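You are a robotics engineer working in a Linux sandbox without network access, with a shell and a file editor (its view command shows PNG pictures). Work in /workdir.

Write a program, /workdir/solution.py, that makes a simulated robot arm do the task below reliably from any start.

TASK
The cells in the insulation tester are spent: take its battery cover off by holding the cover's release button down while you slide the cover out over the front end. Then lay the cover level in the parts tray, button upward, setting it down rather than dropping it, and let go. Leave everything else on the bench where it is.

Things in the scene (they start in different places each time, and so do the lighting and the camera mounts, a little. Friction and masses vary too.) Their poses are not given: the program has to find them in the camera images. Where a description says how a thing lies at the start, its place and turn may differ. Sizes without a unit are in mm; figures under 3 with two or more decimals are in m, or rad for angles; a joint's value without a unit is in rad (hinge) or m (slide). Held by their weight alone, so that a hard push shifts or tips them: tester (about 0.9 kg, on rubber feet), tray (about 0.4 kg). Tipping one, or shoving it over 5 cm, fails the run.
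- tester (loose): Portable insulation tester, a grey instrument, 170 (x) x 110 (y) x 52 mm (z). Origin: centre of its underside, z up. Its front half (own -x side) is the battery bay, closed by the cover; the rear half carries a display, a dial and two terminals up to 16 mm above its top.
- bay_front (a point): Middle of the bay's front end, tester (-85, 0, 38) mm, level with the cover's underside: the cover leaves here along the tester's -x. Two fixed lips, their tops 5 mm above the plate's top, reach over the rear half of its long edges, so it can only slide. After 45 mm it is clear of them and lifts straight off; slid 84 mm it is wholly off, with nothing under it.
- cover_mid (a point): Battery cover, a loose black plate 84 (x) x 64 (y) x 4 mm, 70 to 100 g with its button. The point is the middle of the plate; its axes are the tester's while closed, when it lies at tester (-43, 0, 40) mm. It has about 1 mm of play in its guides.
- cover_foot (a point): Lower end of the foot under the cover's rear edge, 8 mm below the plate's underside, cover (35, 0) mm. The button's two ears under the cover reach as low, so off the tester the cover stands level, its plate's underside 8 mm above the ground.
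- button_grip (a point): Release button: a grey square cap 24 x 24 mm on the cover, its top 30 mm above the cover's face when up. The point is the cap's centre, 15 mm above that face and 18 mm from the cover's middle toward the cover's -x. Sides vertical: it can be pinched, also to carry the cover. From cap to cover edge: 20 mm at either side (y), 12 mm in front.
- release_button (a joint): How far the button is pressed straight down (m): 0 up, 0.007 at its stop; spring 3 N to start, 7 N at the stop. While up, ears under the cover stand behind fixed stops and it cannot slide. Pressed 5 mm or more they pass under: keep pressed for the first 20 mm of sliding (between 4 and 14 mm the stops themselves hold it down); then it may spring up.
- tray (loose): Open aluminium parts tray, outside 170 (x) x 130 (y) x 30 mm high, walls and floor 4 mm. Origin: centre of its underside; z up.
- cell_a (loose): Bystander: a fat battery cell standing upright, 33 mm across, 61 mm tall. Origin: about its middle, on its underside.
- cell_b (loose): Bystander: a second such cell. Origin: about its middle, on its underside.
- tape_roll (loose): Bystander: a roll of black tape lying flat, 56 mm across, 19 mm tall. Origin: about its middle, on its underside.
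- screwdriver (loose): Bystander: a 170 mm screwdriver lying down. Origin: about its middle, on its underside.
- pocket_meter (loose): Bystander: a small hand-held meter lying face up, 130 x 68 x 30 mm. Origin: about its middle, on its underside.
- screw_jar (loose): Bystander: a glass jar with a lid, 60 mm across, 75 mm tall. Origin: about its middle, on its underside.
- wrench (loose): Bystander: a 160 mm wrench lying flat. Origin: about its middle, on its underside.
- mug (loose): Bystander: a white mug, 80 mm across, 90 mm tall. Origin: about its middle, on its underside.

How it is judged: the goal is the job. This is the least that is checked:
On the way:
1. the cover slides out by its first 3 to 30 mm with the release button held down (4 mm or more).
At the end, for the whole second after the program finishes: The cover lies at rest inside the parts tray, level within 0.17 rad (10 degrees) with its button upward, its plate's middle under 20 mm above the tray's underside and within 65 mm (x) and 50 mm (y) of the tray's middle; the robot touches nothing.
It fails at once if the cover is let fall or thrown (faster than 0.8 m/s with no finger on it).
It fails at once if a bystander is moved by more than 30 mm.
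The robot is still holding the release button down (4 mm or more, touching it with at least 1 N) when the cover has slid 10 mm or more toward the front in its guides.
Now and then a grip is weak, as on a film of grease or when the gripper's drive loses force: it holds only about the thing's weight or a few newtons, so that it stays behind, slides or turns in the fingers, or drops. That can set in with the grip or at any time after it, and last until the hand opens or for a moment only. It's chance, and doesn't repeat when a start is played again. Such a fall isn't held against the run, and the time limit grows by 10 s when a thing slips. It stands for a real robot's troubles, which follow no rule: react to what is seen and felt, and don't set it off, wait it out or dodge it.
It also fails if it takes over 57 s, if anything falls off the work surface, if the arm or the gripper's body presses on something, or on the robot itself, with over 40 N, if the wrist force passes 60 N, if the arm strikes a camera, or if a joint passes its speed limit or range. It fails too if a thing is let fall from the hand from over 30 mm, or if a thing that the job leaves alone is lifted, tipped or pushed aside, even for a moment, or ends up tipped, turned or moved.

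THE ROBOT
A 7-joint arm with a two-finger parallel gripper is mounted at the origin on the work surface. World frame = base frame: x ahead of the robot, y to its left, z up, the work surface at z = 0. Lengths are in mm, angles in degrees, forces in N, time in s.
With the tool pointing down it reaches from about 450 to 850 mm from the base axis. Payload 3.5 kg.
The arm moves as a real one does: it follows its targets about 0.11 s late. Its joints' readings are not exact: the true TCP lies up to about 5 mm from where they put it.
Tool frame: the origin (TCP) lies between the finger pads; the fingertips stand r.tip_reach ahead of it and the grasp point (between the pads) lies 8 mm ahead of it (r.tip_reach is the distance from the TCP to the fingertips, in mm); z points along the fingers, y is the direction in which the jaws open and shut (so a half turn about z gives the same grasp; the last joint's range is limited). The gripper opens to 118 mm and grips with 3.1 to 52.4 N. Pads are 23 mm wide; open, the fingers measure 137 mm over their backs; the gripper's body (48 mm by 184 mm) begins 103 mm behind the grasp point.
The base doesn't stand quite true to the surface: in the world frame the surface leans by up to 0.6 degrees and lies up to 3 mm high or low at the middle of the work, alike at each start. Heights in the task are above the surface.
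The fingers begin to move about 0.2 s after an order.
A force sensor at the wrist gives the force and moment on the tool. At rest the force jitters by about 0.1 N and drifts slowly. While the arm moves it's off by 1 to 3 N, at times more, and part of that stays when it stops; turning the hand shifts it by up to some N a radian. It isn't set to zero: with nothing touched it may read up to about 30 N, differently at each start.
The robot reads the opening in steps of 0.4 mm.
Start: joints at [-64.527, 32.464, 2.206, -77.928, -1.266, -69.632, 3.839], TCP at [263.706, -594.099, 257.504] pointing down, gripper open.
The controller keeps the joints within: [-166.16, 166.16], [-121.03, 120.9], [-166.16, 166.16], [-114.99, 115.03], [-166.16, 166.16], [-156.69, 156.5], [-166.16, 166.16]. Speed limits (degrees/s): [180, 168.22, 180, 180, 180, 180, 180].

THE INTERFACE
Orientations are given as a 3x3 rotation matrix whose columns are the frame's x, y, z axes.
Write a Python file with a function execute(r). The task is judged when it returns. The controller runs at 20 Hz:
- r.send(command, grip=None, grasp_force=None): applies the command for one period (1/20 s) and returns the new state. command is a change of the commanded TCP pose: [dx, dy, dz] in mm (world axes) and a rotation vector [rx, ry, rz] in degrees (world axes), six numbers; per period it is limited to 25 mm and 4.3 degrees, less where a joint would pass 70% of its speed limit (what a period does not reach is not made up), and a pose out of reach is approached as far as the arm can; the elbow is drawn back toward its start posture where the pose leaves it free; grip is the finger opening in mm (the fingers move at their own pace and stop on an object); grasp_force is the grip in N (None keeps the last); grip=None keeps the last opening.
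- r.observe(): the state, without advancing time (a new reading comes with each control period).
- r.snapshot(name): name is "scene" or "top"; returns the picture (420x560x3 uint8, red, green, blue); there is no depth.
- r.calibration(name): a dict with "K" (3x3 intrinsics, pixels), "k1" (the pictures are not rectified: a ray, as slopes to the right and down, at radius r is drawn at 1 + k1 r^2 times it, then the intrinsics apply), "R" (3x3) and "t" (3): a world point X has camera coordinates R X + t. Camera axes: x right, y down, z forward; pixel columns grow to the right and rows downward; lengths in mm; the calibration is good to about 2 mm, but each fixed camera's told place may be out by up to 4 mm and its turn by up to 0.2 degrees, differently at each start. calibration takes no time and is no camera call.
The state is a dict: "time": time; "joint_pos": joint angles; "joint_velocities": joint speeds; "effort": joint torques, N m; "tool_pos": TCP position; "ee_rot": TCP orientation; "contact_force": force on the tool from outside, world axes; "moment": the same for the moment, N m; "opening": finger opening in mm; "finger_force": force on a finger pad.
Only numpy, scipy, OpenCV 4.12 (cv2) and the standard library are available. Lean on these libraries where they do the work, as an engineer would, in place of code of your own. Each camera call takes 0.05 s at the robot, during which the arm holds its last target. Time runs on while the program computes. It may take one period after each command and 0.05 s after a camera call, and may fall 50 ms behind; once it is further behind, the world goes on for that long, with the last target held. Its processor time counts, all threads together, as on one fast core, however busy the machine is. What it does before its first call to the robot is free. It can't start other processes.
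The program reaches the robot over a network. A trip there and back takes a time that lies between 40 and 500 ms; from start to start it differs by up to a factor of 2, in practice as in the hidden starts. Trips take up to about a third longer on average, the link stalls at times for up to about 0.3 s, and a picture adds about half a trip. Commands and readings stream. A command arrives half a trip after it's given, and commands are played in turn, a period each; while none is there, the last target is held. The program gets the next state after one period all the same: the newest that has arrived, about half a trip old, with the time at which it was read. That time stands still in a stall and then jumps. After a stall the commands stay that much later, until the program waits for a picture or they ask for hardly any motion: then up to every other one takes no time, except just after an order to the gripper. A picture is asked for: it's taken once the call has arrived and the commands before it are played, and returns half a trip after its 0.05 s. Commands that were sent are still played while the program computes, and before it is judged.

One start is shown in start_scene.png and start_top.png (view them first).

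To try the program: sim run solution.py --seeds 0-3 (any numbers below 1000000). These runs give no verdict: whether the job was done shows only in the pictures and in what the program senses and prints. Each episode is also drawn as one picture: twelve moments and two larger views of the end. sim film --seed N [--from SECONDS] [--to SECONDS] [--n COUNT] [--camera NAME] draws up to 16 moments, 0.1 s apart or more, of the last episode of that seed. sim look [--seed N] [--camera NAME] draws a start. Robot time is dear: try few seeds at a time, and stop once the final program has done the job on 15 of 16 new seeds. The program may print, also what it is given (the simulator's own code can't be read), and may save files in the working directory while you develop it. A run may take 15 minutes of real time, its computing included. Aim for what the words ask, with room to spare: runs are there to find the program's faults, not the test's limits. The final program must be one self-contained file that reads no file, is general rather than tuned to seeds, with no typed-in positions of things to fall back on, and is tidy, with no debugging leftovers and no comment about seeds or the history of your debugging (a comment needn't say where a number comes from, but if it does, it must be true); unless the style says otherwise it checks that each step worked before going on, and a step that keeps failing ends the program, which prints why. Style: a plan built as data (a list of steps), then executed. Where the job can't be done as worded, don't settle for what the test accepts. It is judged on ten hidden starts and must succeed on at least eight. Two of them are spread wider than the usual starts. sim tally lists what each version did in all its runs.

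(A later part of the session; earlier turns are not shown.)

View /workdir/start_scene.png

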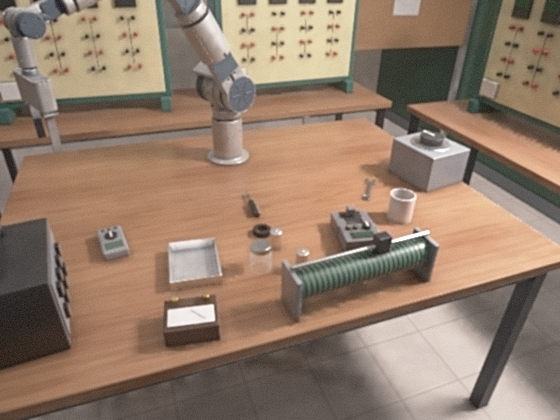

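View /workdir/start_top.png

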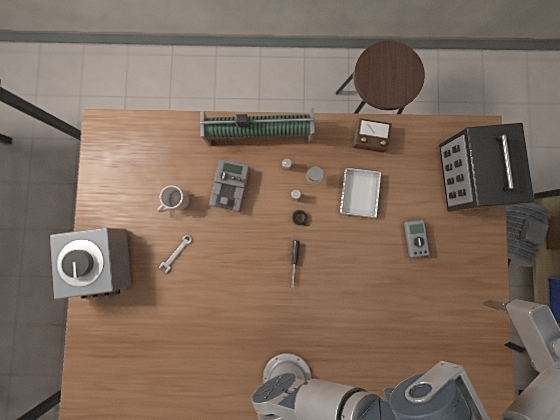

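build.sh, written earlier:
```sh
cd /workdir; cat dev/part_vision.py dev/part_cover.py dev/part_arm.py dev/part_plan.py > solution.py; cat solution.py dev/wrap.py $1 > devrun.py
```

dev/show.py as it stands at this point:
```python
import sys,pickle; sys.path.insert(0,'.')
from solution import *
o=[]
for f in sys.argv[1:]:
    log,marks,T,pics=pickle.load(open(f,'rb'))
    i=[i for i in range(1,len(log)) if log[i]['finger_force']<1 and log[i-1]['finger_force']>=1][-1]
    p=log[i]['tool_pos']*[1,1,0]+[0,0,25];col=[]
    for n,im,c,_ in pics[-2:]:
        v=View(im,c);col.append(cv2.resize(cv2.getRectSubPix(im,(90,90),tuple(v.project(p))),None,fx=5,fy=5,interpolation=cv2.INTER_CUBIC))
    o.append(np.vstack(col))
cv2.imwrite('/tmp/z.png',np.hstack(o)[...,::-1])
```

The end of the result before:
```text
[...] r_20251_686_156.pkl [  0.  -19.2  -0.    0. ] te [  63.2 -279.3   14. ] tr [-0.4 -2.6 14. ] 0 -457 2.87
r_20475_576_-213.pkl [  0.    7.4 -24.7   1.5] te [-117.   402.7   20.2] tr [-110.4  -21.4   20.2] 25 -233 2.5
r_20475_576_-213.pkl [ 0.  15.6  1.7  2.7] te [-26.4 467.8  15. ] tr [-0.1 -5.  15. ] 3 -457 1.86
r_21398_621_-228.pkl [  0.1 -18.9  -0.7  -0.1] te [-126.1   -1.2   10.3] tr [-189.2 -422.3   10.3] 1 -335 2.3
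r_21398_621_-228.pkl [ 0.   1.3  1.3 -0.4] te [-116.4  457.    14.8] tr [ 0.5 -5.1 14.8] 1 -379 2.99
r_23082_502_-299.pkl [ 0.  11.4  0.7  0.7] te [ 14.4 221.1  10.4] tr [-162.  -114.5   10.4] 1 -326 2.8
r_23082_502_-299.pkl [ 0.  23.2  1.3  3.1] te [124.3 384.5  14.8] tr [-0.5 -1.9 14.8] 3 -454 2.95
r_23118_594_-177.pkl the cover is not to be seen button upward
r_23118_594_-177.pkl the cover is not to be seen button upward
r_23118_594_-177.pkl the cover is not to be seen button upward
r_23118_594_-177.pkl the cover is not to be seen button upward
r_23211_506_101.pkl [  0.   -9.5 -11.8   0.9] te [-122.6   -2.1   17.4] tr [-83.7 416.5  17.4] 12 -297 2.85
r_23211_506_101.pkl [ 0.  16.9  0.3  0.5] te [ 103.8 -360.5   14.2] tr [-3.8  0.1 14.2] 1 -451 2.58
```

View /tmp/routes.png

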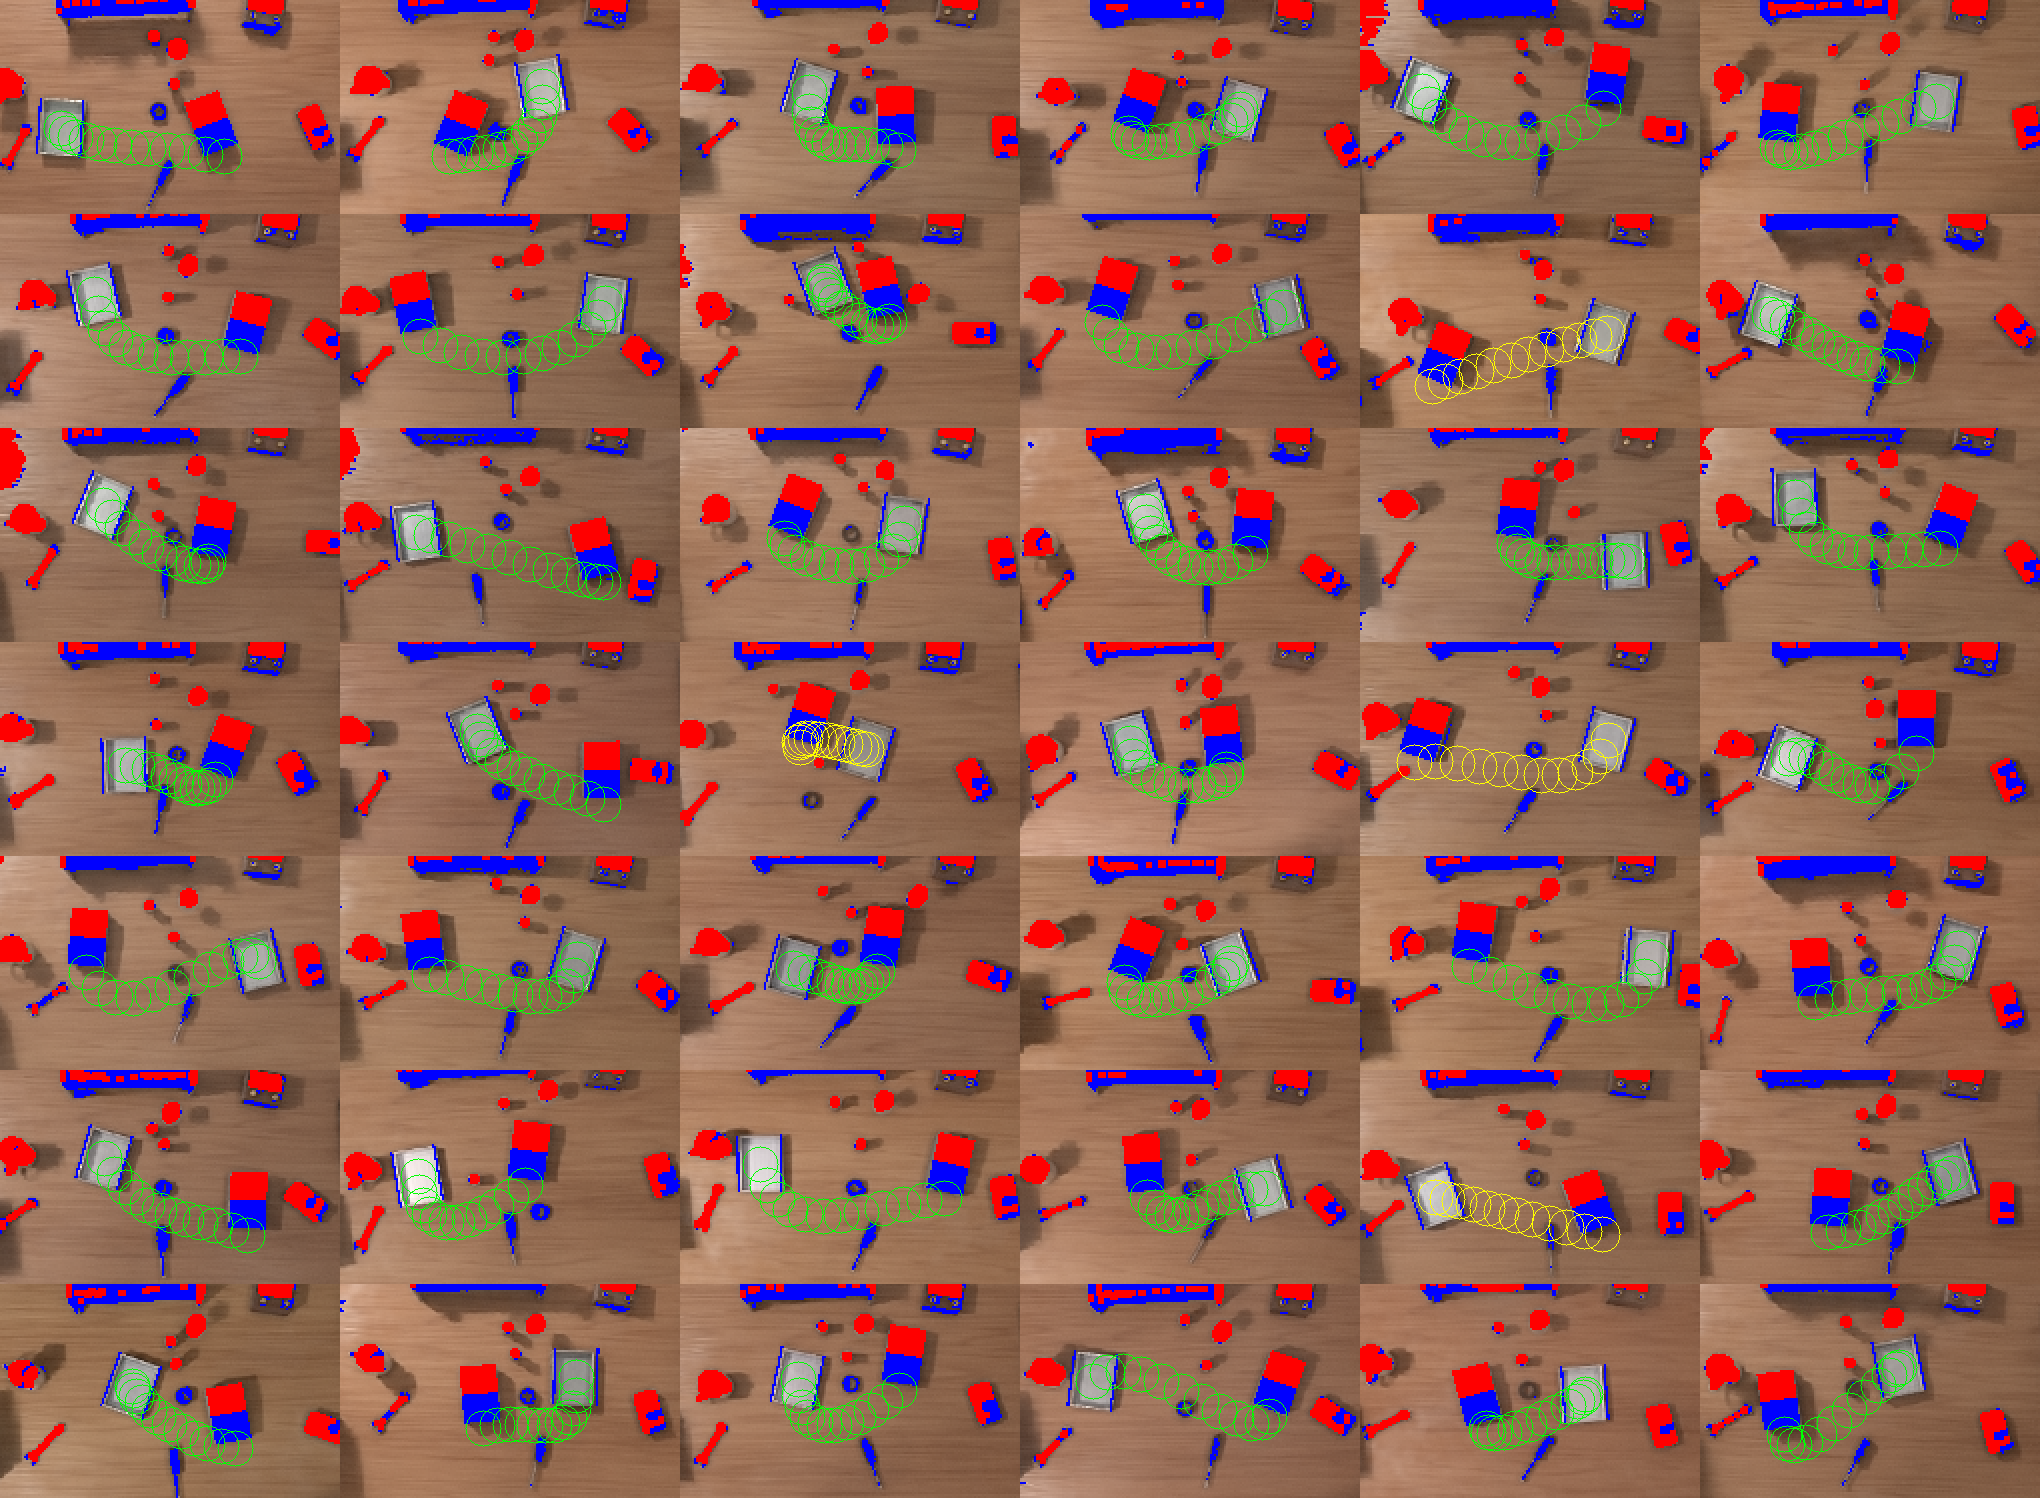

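```bash
cd /workdir; sed -i 's/maxiter=60/maxiter=80/' dev/part_cover.py; sh dev/build.sh; awk 'length>100{print FILENAME": "FNR}' solution.py; sed -n '/    def poses(q)/,/^# -* the actions/p' solution.py; sim run solution.py --seeds 1000-1003
```

```text
    def poses(q):
        x, y, above, *angles = q.reshape(6, -1)
        rotations = turn("ZYX", np.transpose(angles))
        z = resting_height(np.c_[x, y], rotations, tester, tray) + above
        return np.c_[x, y, z], rotations

    def cost(q):
        positions, rotations = poses(q)
        unlikely = 1.5 * q[2] + 0.8 * np.hypot(q[4], q[5])
        return unlikely - top.score(positions, rotations) - side.score(positions, rotations)

    x, y = GRID_X[i], GRID_Y[j]
    bounds = [(x - 35, x + 35), (y - 35, y + 35), (0, 24),
              (last.yaw - 90, last.yaw + 90), (-45, 45), (-45, 45)]
    fit = differential_evolution(cost, bounds, popsize=15, maxiter=80, tol=0, polish=False,
                                 vectorized=True, updating="deferred", rng=0)
    require(-fit.fun > (25 if on_tester else 120), "the cover is not to be seen button upward")
    positions, rotations = poses(fit.x)
    return Pose(positions[0], rotations[0])


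# ------------------------------------------------------------------ the arm
TOOL_DOWN = np.diag([1.0, -1.0, -1.0])
PAD_HALF_WIDTH = 11.5
WRIST_TO_TCP = 321
WRIST_RADII = (515, 870)      # near the bench, the elbow is clear of its limits between these
TRAVEL_SPEED, TURN_SPEED = 300, 50      # mean speeds of free moves


def ease(duration):
    """Progress from 0 to 1, one value a period, starting and ending at rest."""
    count = max(2, round(duration / PERIOD))
    return (1 - np.cos(np.pi * np.arange(1, count + 1) / count)) / 2


def wrist(hand):
    """The point of the bench under the wrist."""
    return hand.at(0, 0, -WRIST_TO_TCP)[:2]


def beyond_reach(wrists):
    radius = np.linalg.norm(wrists, axis=-1)
    return abs(radius - np.clip(radius, *WRIST_RADII))


class Arm:
    """Keeps track of the commanded pose and the latest readings."""

    def __init__(self, robot):
        self.robot = robot
        self.state = robot.observe()
        self.target = Pose(self.state["tool_pos"], self.state["ee_rot"])
        self.fresh = True
        self.forces = deque([self.state["contact_force"]], maxlen=4)
        self.bias = self.forces[0]

    @property
    def pos(self):
        return self.state["tool_pos"]

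    @property
    def force(self):
        return self.state["contact_force"] - self.bias

    @property
    def mean_force(self):
        return np.mean(self.forces, axis=0) - self.bias

    @property
    def opening(self):
        return self.state["opening"]

    @property
    def pad_force(self):
        return self.state["finger_force"]

    def look(self):
        return [View(self.robot.snapshot(camera), self.robot.calibration(camera))
                for camera in ("top", "scene")]

    def tare(self):
        self.bias = np.mean(self.forces, axis=0)

    def send(self, pose=None, **gripper):
        pose = pose or self.target
        spin = Rotation.from_matrix(pose.rot @ self.target.rot.T).as_rotvec(degrees=True)
        state = self.robot.send(np.r_[pose.pos - self.target.pos, spin], **gripper)
        self.fresh = state["time"] > self.state["time"]
        self.state, self.target = state, pose
        self.forces.append(state["contact_force"])

    def nudge(self, shift):
        """One period of a move by feel; stands still for as long as the link is stalled."""
        self.send(Pose(self.target.pos + shift, self.target.rot))
        while not self.fresh:
            self.send()

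    def wait(self, duration, until=lambda: False):
        """Hold still for a time or until a condition is met; tells whether it was."""
        end = self.state["time"] + duration
        while self.state["time"] < end and not until():
            self.send()
        return until()

    def set_opening(self, opening):
        self.send(grip=opening)
        require(self.wait(2.0, lambda: abs(self.opening - opening) < 2), "the fingers are stuck")

    def follow(self, points, rot=None, watch=lambda: None):
        """Pass through one point a period while turning to rot; watch may raise to stop."""
        start = self.target.rot
        spin = Rotation.from_matrix((start if rot is None else rot) @ start.T).as_rotvec()
        for point, u in zip(points, ease(len(points) * PERIOD)):
            self.send(Pose(point, Rotation.from_rotvec(u * spin).as_matrix() @ start))
            watch()

    def move(self, pos, duration, rot=None, watch=lambda: None):
        start = self.target.pos
        self.follow(start + ease(duration)[:, None] * (pos - start), rot, watch)

    def turn_time(self, rot):
        return np.degrees(Rotation.from_matrix(rot @ self.target.rot.T).magnitude()) / TURN_SPEED

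    def swing(self, pose):
        """A free move on an arc about the base, which keeps the arm within its reach."""
        start, end = (np.array([np.hypot(p[0], p[1]), np.arctan2(p[1], p[0]), p[2]])
                      for p in (self.target.pos, pose.pos))
        length = np.linalg.norm((end - start) * (1, max(start[0], end[0]), 1))
        duration = max(0.6, length / TRAVEL_SPEED, self.turn_time(pose.rot))
        radius, angle, z = (start + ease(duration)[:, None] * (end - start)).T
        self.follow(np.c_[radius * np.cos(angle), radius * np.sin(angle), z], pose.rot)

    def arrived(self):
        spin = Rotation.from_matrix(self.state["ee_rot"] @ self.target.rot.T).magnitude()
        return np.linalg.norm(self.pos - self.target.pos) < 3 and np.degrees(spin) < 0.5

    def settle(self):
        """Wait for the arm to arrive, and make up for what the controller's limits cut off."""
        goal = self.target
        if not self.wait(1.2, self.arrived):
            self.target = Pose(self.pos, self.state["ee_rot"])
            self.swing(goal)
            require(self.wait(1.2, self.arrived), "the arm cannot reach its target")


# ------------------------------------------------------------------ the route
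# Heights of the cover's middle that clear the tray's walls, the cells, and everything.
CARRY_HEIGHTS = (70, 86, 120)
COVER_RADIUS = 53
CARRY_SPEED = 220


def clearance(mask):
    return cv2.distanceTransform((~mask).astype(np.uint8), cv2.DIST_L2, 5) * CELL


def obstacle_maps(view, tester, tray):
    """Distances to anything at all, to things as big as a cell, and to bigger things.

    The tall bystanders are all light in colour; the dark ones lie flat.  The tray's long
    walls count as things, because a cover that falls along one of them can roll over.
    """
    bright, red = view.plan(55).transpose(2, 0, 1)
    unknown = ~(footprint(tester, -97, 97, 67) | footprint(tray, -100, 100, 80))
    things = unknown & ((red < 0.6) | (bright < 0.5))
    light = (things & (bright > 0.7)).astype(np.uint8)
    long_walls = footprint(tray, -85, 85, 68) & ~footprint(tray, -85, 85, 61)
    masks = [things | long_walls | footprint(tester, -85, 85, 55)]
    for size in (3, 7):
        disc = cv2.getStructuringElement(cv2.MORPH_ELLIPSE, (size, size))
        blobs = cv2.morphologyEx(light, cv2.MORPH_OPEN, disc if size > 3 else None) > 0
        masks.append(blobs | footprint(tester, 0, 85, 55))
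    return [clearance(mask) for mask in masks]


def bezier(control, u):
    u = u[:, None]
    return np.hstack([(1 - u) ** 3, 3 * u * (1 - u) ** 2, 3 * u ** 2 * (1 - u), u ** 3]) @ control


def plan_route(maps, start, goal, wrist_offsets):
    """A curve for the cover's middle that stays over bare bench as far as it can.

    wrist_offsets say where the wrist is from the cover at the start and at the goal.
    Returns the curve's control points, its length and the height to carry at.
    """
    shifts = np.array(list(product(np.linspace(-240, 160, 9), (-80, 0, 80))))
    control = np.array([(start, start + (goal - start) / 4 + a, goal - (goal - start) / 4 + b, goal)
                        for a, b in product(shifts, shifts)])
    points = bezier(control, np.linspace(0, 1, 41))
    steps = np.linalg.norm(np.diff(points, axis=1), axis=-1)
    points = points[:, 1:]
    i, j = (np.clip(np.round((points[..., k] - grid[0]) / CELL).astype(int), 0, len(grid) - 1)
            for k, grid in enumerate((GRID_X, GRID_Y)))
    any_gap, cell_gap, big_gap = (distance[i, j] - COVER_RADIUS for distance in maps)
    penalty = (np.clip(10 - any_gap, 0, None) / 10 + np.clip(25 - cell_gap, 0, None)
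               + 5 * beyond_reach(points + np.linspace(*wrist_offsets, points.shape[1])))
    best = (steps * (1 + penalty)).sum(1).argmin()
    level = sum(gap[best].min() < 12 for gap in (cell_gap, big_gap))
    return control[best], steps[best].sum(), CARRY_HEIGHTS[level]


# ------------------------------------------------------------------ the actions
seed 1000: ran (29.08 s, 1.55 s of it while the program computed)
  peaks (forces smoothed over 0.04 s; joint_speed as a share of its limit): {'wrist_N': 26.97, 'joint_speed': 0.36}
  printed:
    Done: the cover is seen level in the tray, (2, -5) mm from its middle.
seed 1001: ran (31.59 s, 1.63 s of it while the program computed)
  peaks (forces smoothed over 0.04 s; joint_speed as a share of its limit): {'wrist_N': 25.69, 'joint_speed': 0.37}
  printed:
    Done: the cover is seen level in the tray, (-1, -2) mm from its middle.
seed 1002: ran (27.17 s, 0.93 s of it while the program computed)
  peaks (forces smoothed over 0.04 s; joint_speed as a share of its limit): {'wrist_N': 26.14, 'joint_speed': 0.37}
  printed:
    Done: the cover is seen level in the tray, (1, -3) mm from its middle.
seed 1003: ran (29.92 s, 1.07 s of it while the program computed)
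  peaks (forces smoothed over 0.04 s; joint_speed as a share of its limit): {'wrist_N': 23.47, 'joint_speed': 0.37}
  printed:
    Done: the cover is seen level in the tray, (0, -1) mm from its middle.
seed 1000 drawn, picture: /workdir/pics/film_31_1000.png
seed 1001 drawn, picture: /workdir/pics/film_31_1001.png
seed 1002 drawn, picture: /workdir/pics/film_31_1002.png
seed 1003 drawn, picture: /workdir/pics/film_31_1003.png
4 run
```

```bash
cd /workdir; sim run solution.py --seeds 1004-1009 | grep -v drawn
```

View /workdir/pics/film_31_1001.png

```text
seed 1004: ran (31.26 s, 1.7 s of it while the program computed)
  peaks (forces smoothed over 0.04 s; joint_speed as a share of its limit): {'wrist_N': 20.88, 'joint_speed': 0.33}
  printed:
    Done: the cover is seen level in the tray, (-4, 1) mm from its middle.
seed 1005: ran (31.12 s, 1.02 s of it while the program computed)
  peaks (forces smoothed over 0.04 s; joint_speed as a share of its limit): {'wrist_N': 24.07, 'joint_speed': 0.35}
  printed:
    Done: the cover is seen level in the tray, (-1, -0) mm from its middle.
seed 1006: ran (28.5 s, 1.23 s of it while the program computed)
  peaks (forces smoothed over 0.04 s; joint_speed as a share of its limit): {'wrist_N': 23.17, 'joint_speed': 0.35}
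  printed:
    Done: the cover is seen level in the tray, (4, -4) mm from its middle.
seed 1007: ran (28.87 s, 1.53 s of it while the program computed)
  peaks (forces smoothed over 0.04 s; joint_speed as a share of its limit): {'wrist_N': 26.18, 'joint_speed': 0.35}
  printed:
    Done: the cover is seen level in the tray, (3, -4) mm from its middle.
seed 1008: ran (29.47 s, 1.19 s of it while the program computed)
  peaks (forces smoothed over 0.04 s; joint_speed as a share of its limit): {'wrist_N': 25.59, 'joint_speed': 0.35}
  printed:
    Done: the cover is seen level in the tray, (3, -2) mm from its middle.
seed 1009: ran (30.58 s, 1.17 s of it while the program computed)
  peaks (forces smoothed over 0.04 s; joint_speed as a share of its limit): {'wrist_N': 22.89, 'joint_speed': 0.36}
  printed:
    Done: the cover is seen level in the tray, (1, 0) mm from its middle.
6 run
```

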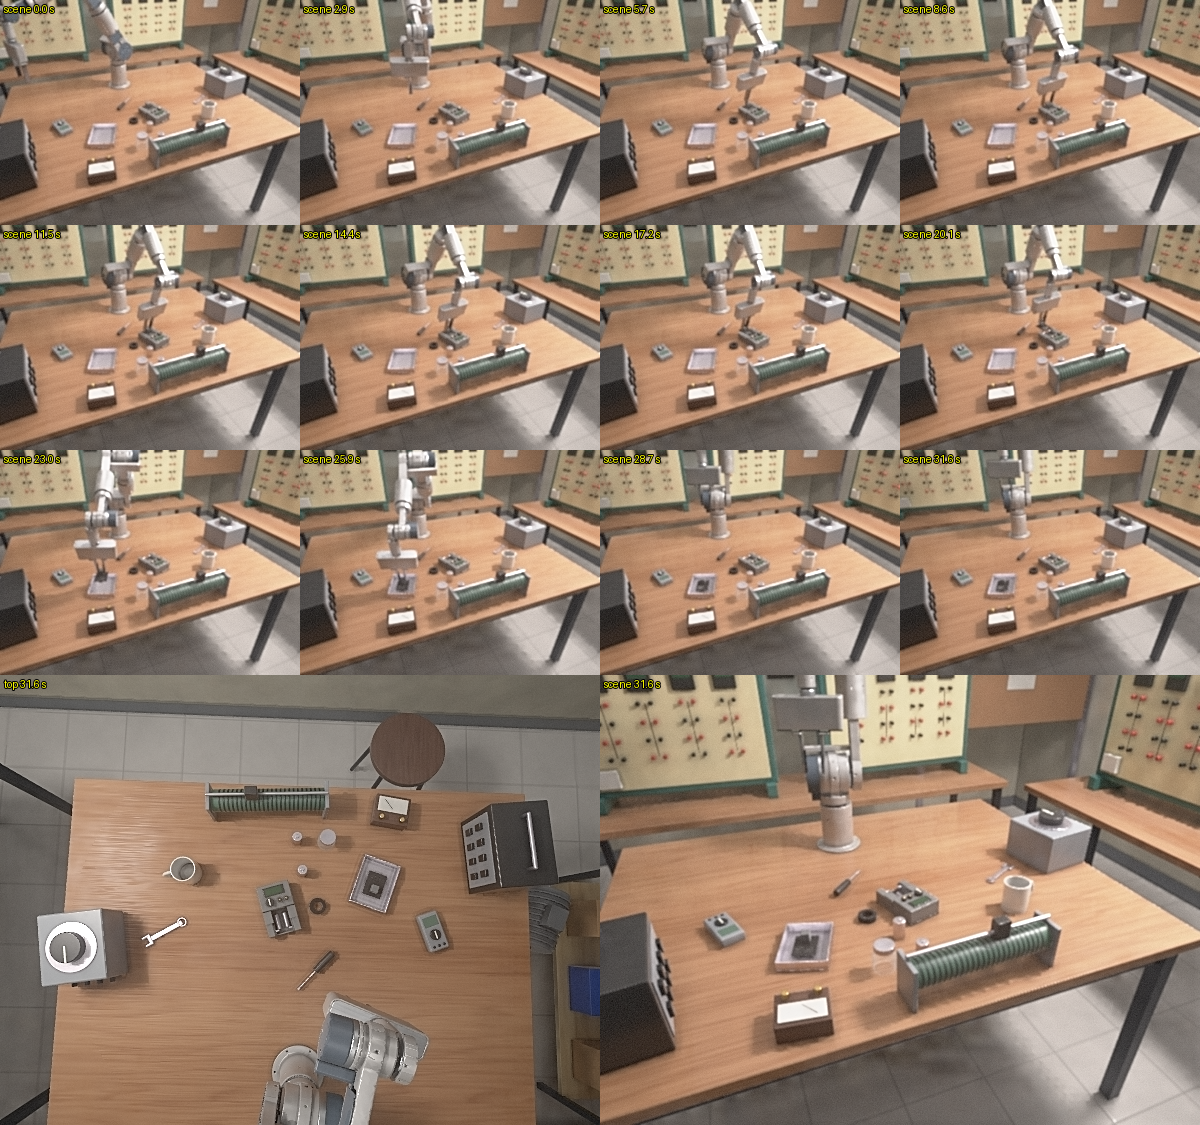

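```bash
cd /workdir; sim run solution.py --seeds 1010-1015 | grep -v drawn; sim tally | tail -4; python3 -c "
import cv2,glob,numpy as np
o=[]
for s in range(1000,1016):
    f=sorted(glob.glob(f'pics/film_*_{s}.png'))[-1];a=cv2.resize(cv2.imread(f)[815:995,150:450],None,fx=1.6,fy=1.6,interpolation=cv2.INTER_CUBIC);cv2.putText(a,str(s),(4,18),0,.6,(0,255,255),2);o.append(a)
cv2.imwrite('/tmp/z.png',np.vstack([np.hstack(o[i:i+4]) for i in range(0,16,4)]))"
```

View /tmp/z.png

```text
seed 1010: ran (29.43 s, 0.86 s of it while the program computed)
  peaks (forces smoothed over 0.04 s; joint_speed as a share of its limit): {'wrist_N': 24.72, 'joint_speed': 0.35}
  printed:
    Done: the cover is seen level in the tray, (4, -6) mm from its middle.
seed 1011: ran (30.34 s, 1.32 s of it while the program computed)
  peaks (forces smoothed over 0.04 s; joint_speed as a share of its limit): {'wrist_N': 26.4, 'joint_speed': 0.34}
  printed:
    Done: the cover is seen level in the tray, (0, -6) mm from its middle.
seed 1012: ran (28.57 s, 0.96 s of it while the program computed)
  peaks (forces smoothed over 0.04 s; joint_speed as a share of its limit): {'wrist_N': 24.27, 'joint_speed': 0.36}
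  printed:
    Done: the cover is seen level in the tray, (-0, 0) mm from its middle.
seed 1013: ran (32.56 s, 1.38 s of it while the program computed)
  peaks (forces smoothed over 0.04 s; joint_speed as a share of its limit): {'wrist_N': 26.38, 'joint_speed': 0.34}
  printed:
    Done: the cover is seen level in the tray, (-3, -2) mm from its middle.
seed 1014: ran (29.68 s, 1.1 s of it while the program computed)
  peaks (forces smoothed over 0.04 s; joint_speed as a share of its limit): {'wrist_N': 24.61, 'joint_speed': 0.34}
  printed:
    Done: the cover is seen level in the tray, (3, -3) mm from its middle.
seed 1015: ran (30.66 s, 1.18 s of it while the program computed)
  peaks (forces smoothed over 0.04 s; joint_speed as a share of its limit): {'wrist_N': 24.87, 'joint_speed': 0.35}
  printed:
    Done: the cover is seen level in the tray, (3, -2) mm from its middle.
6 run
version 16, devrun.py: 1 runs, on seeds 21; peak wrist force 26 N, highest fall 0 mm, largest shift of a thing to be left alone 0 mm
version 17, devrun.py: 2 runs, on seeds 19-20; peak wrist force 26 N, highest fall 34 mm, largest shift of a thing to be left alone 0 mm
version 18, devrun.py: 1 runs, on seeds 36; peak wrist force 27 N, highest fall 2 mm, largest shift of a thing to be left alone 0 mm
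version 19, solution.py as it stands: 16 runs, on seeds 1000-1015; peak wrist force 27 N, highest fall 0 mm, largest shift of a thing to be left alone 0 mm
```

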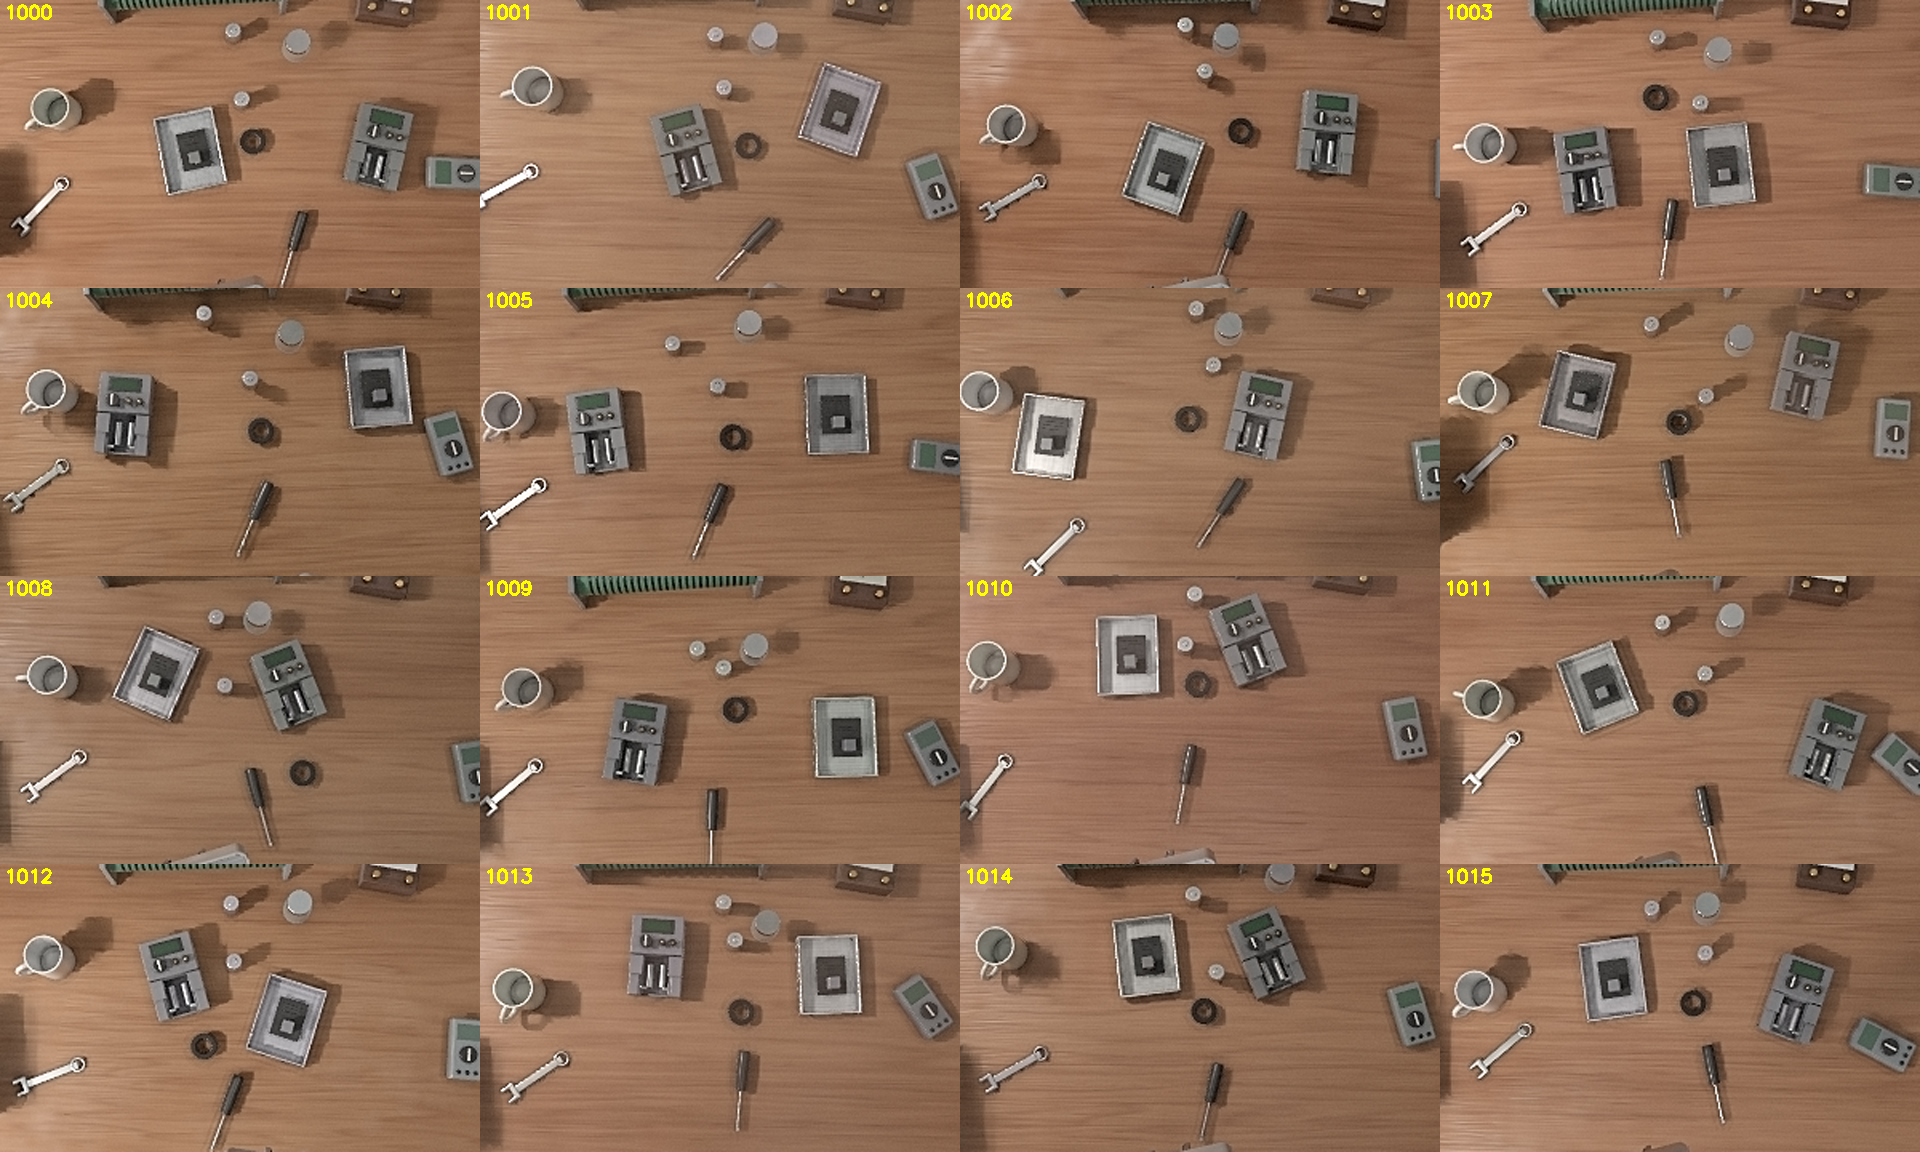

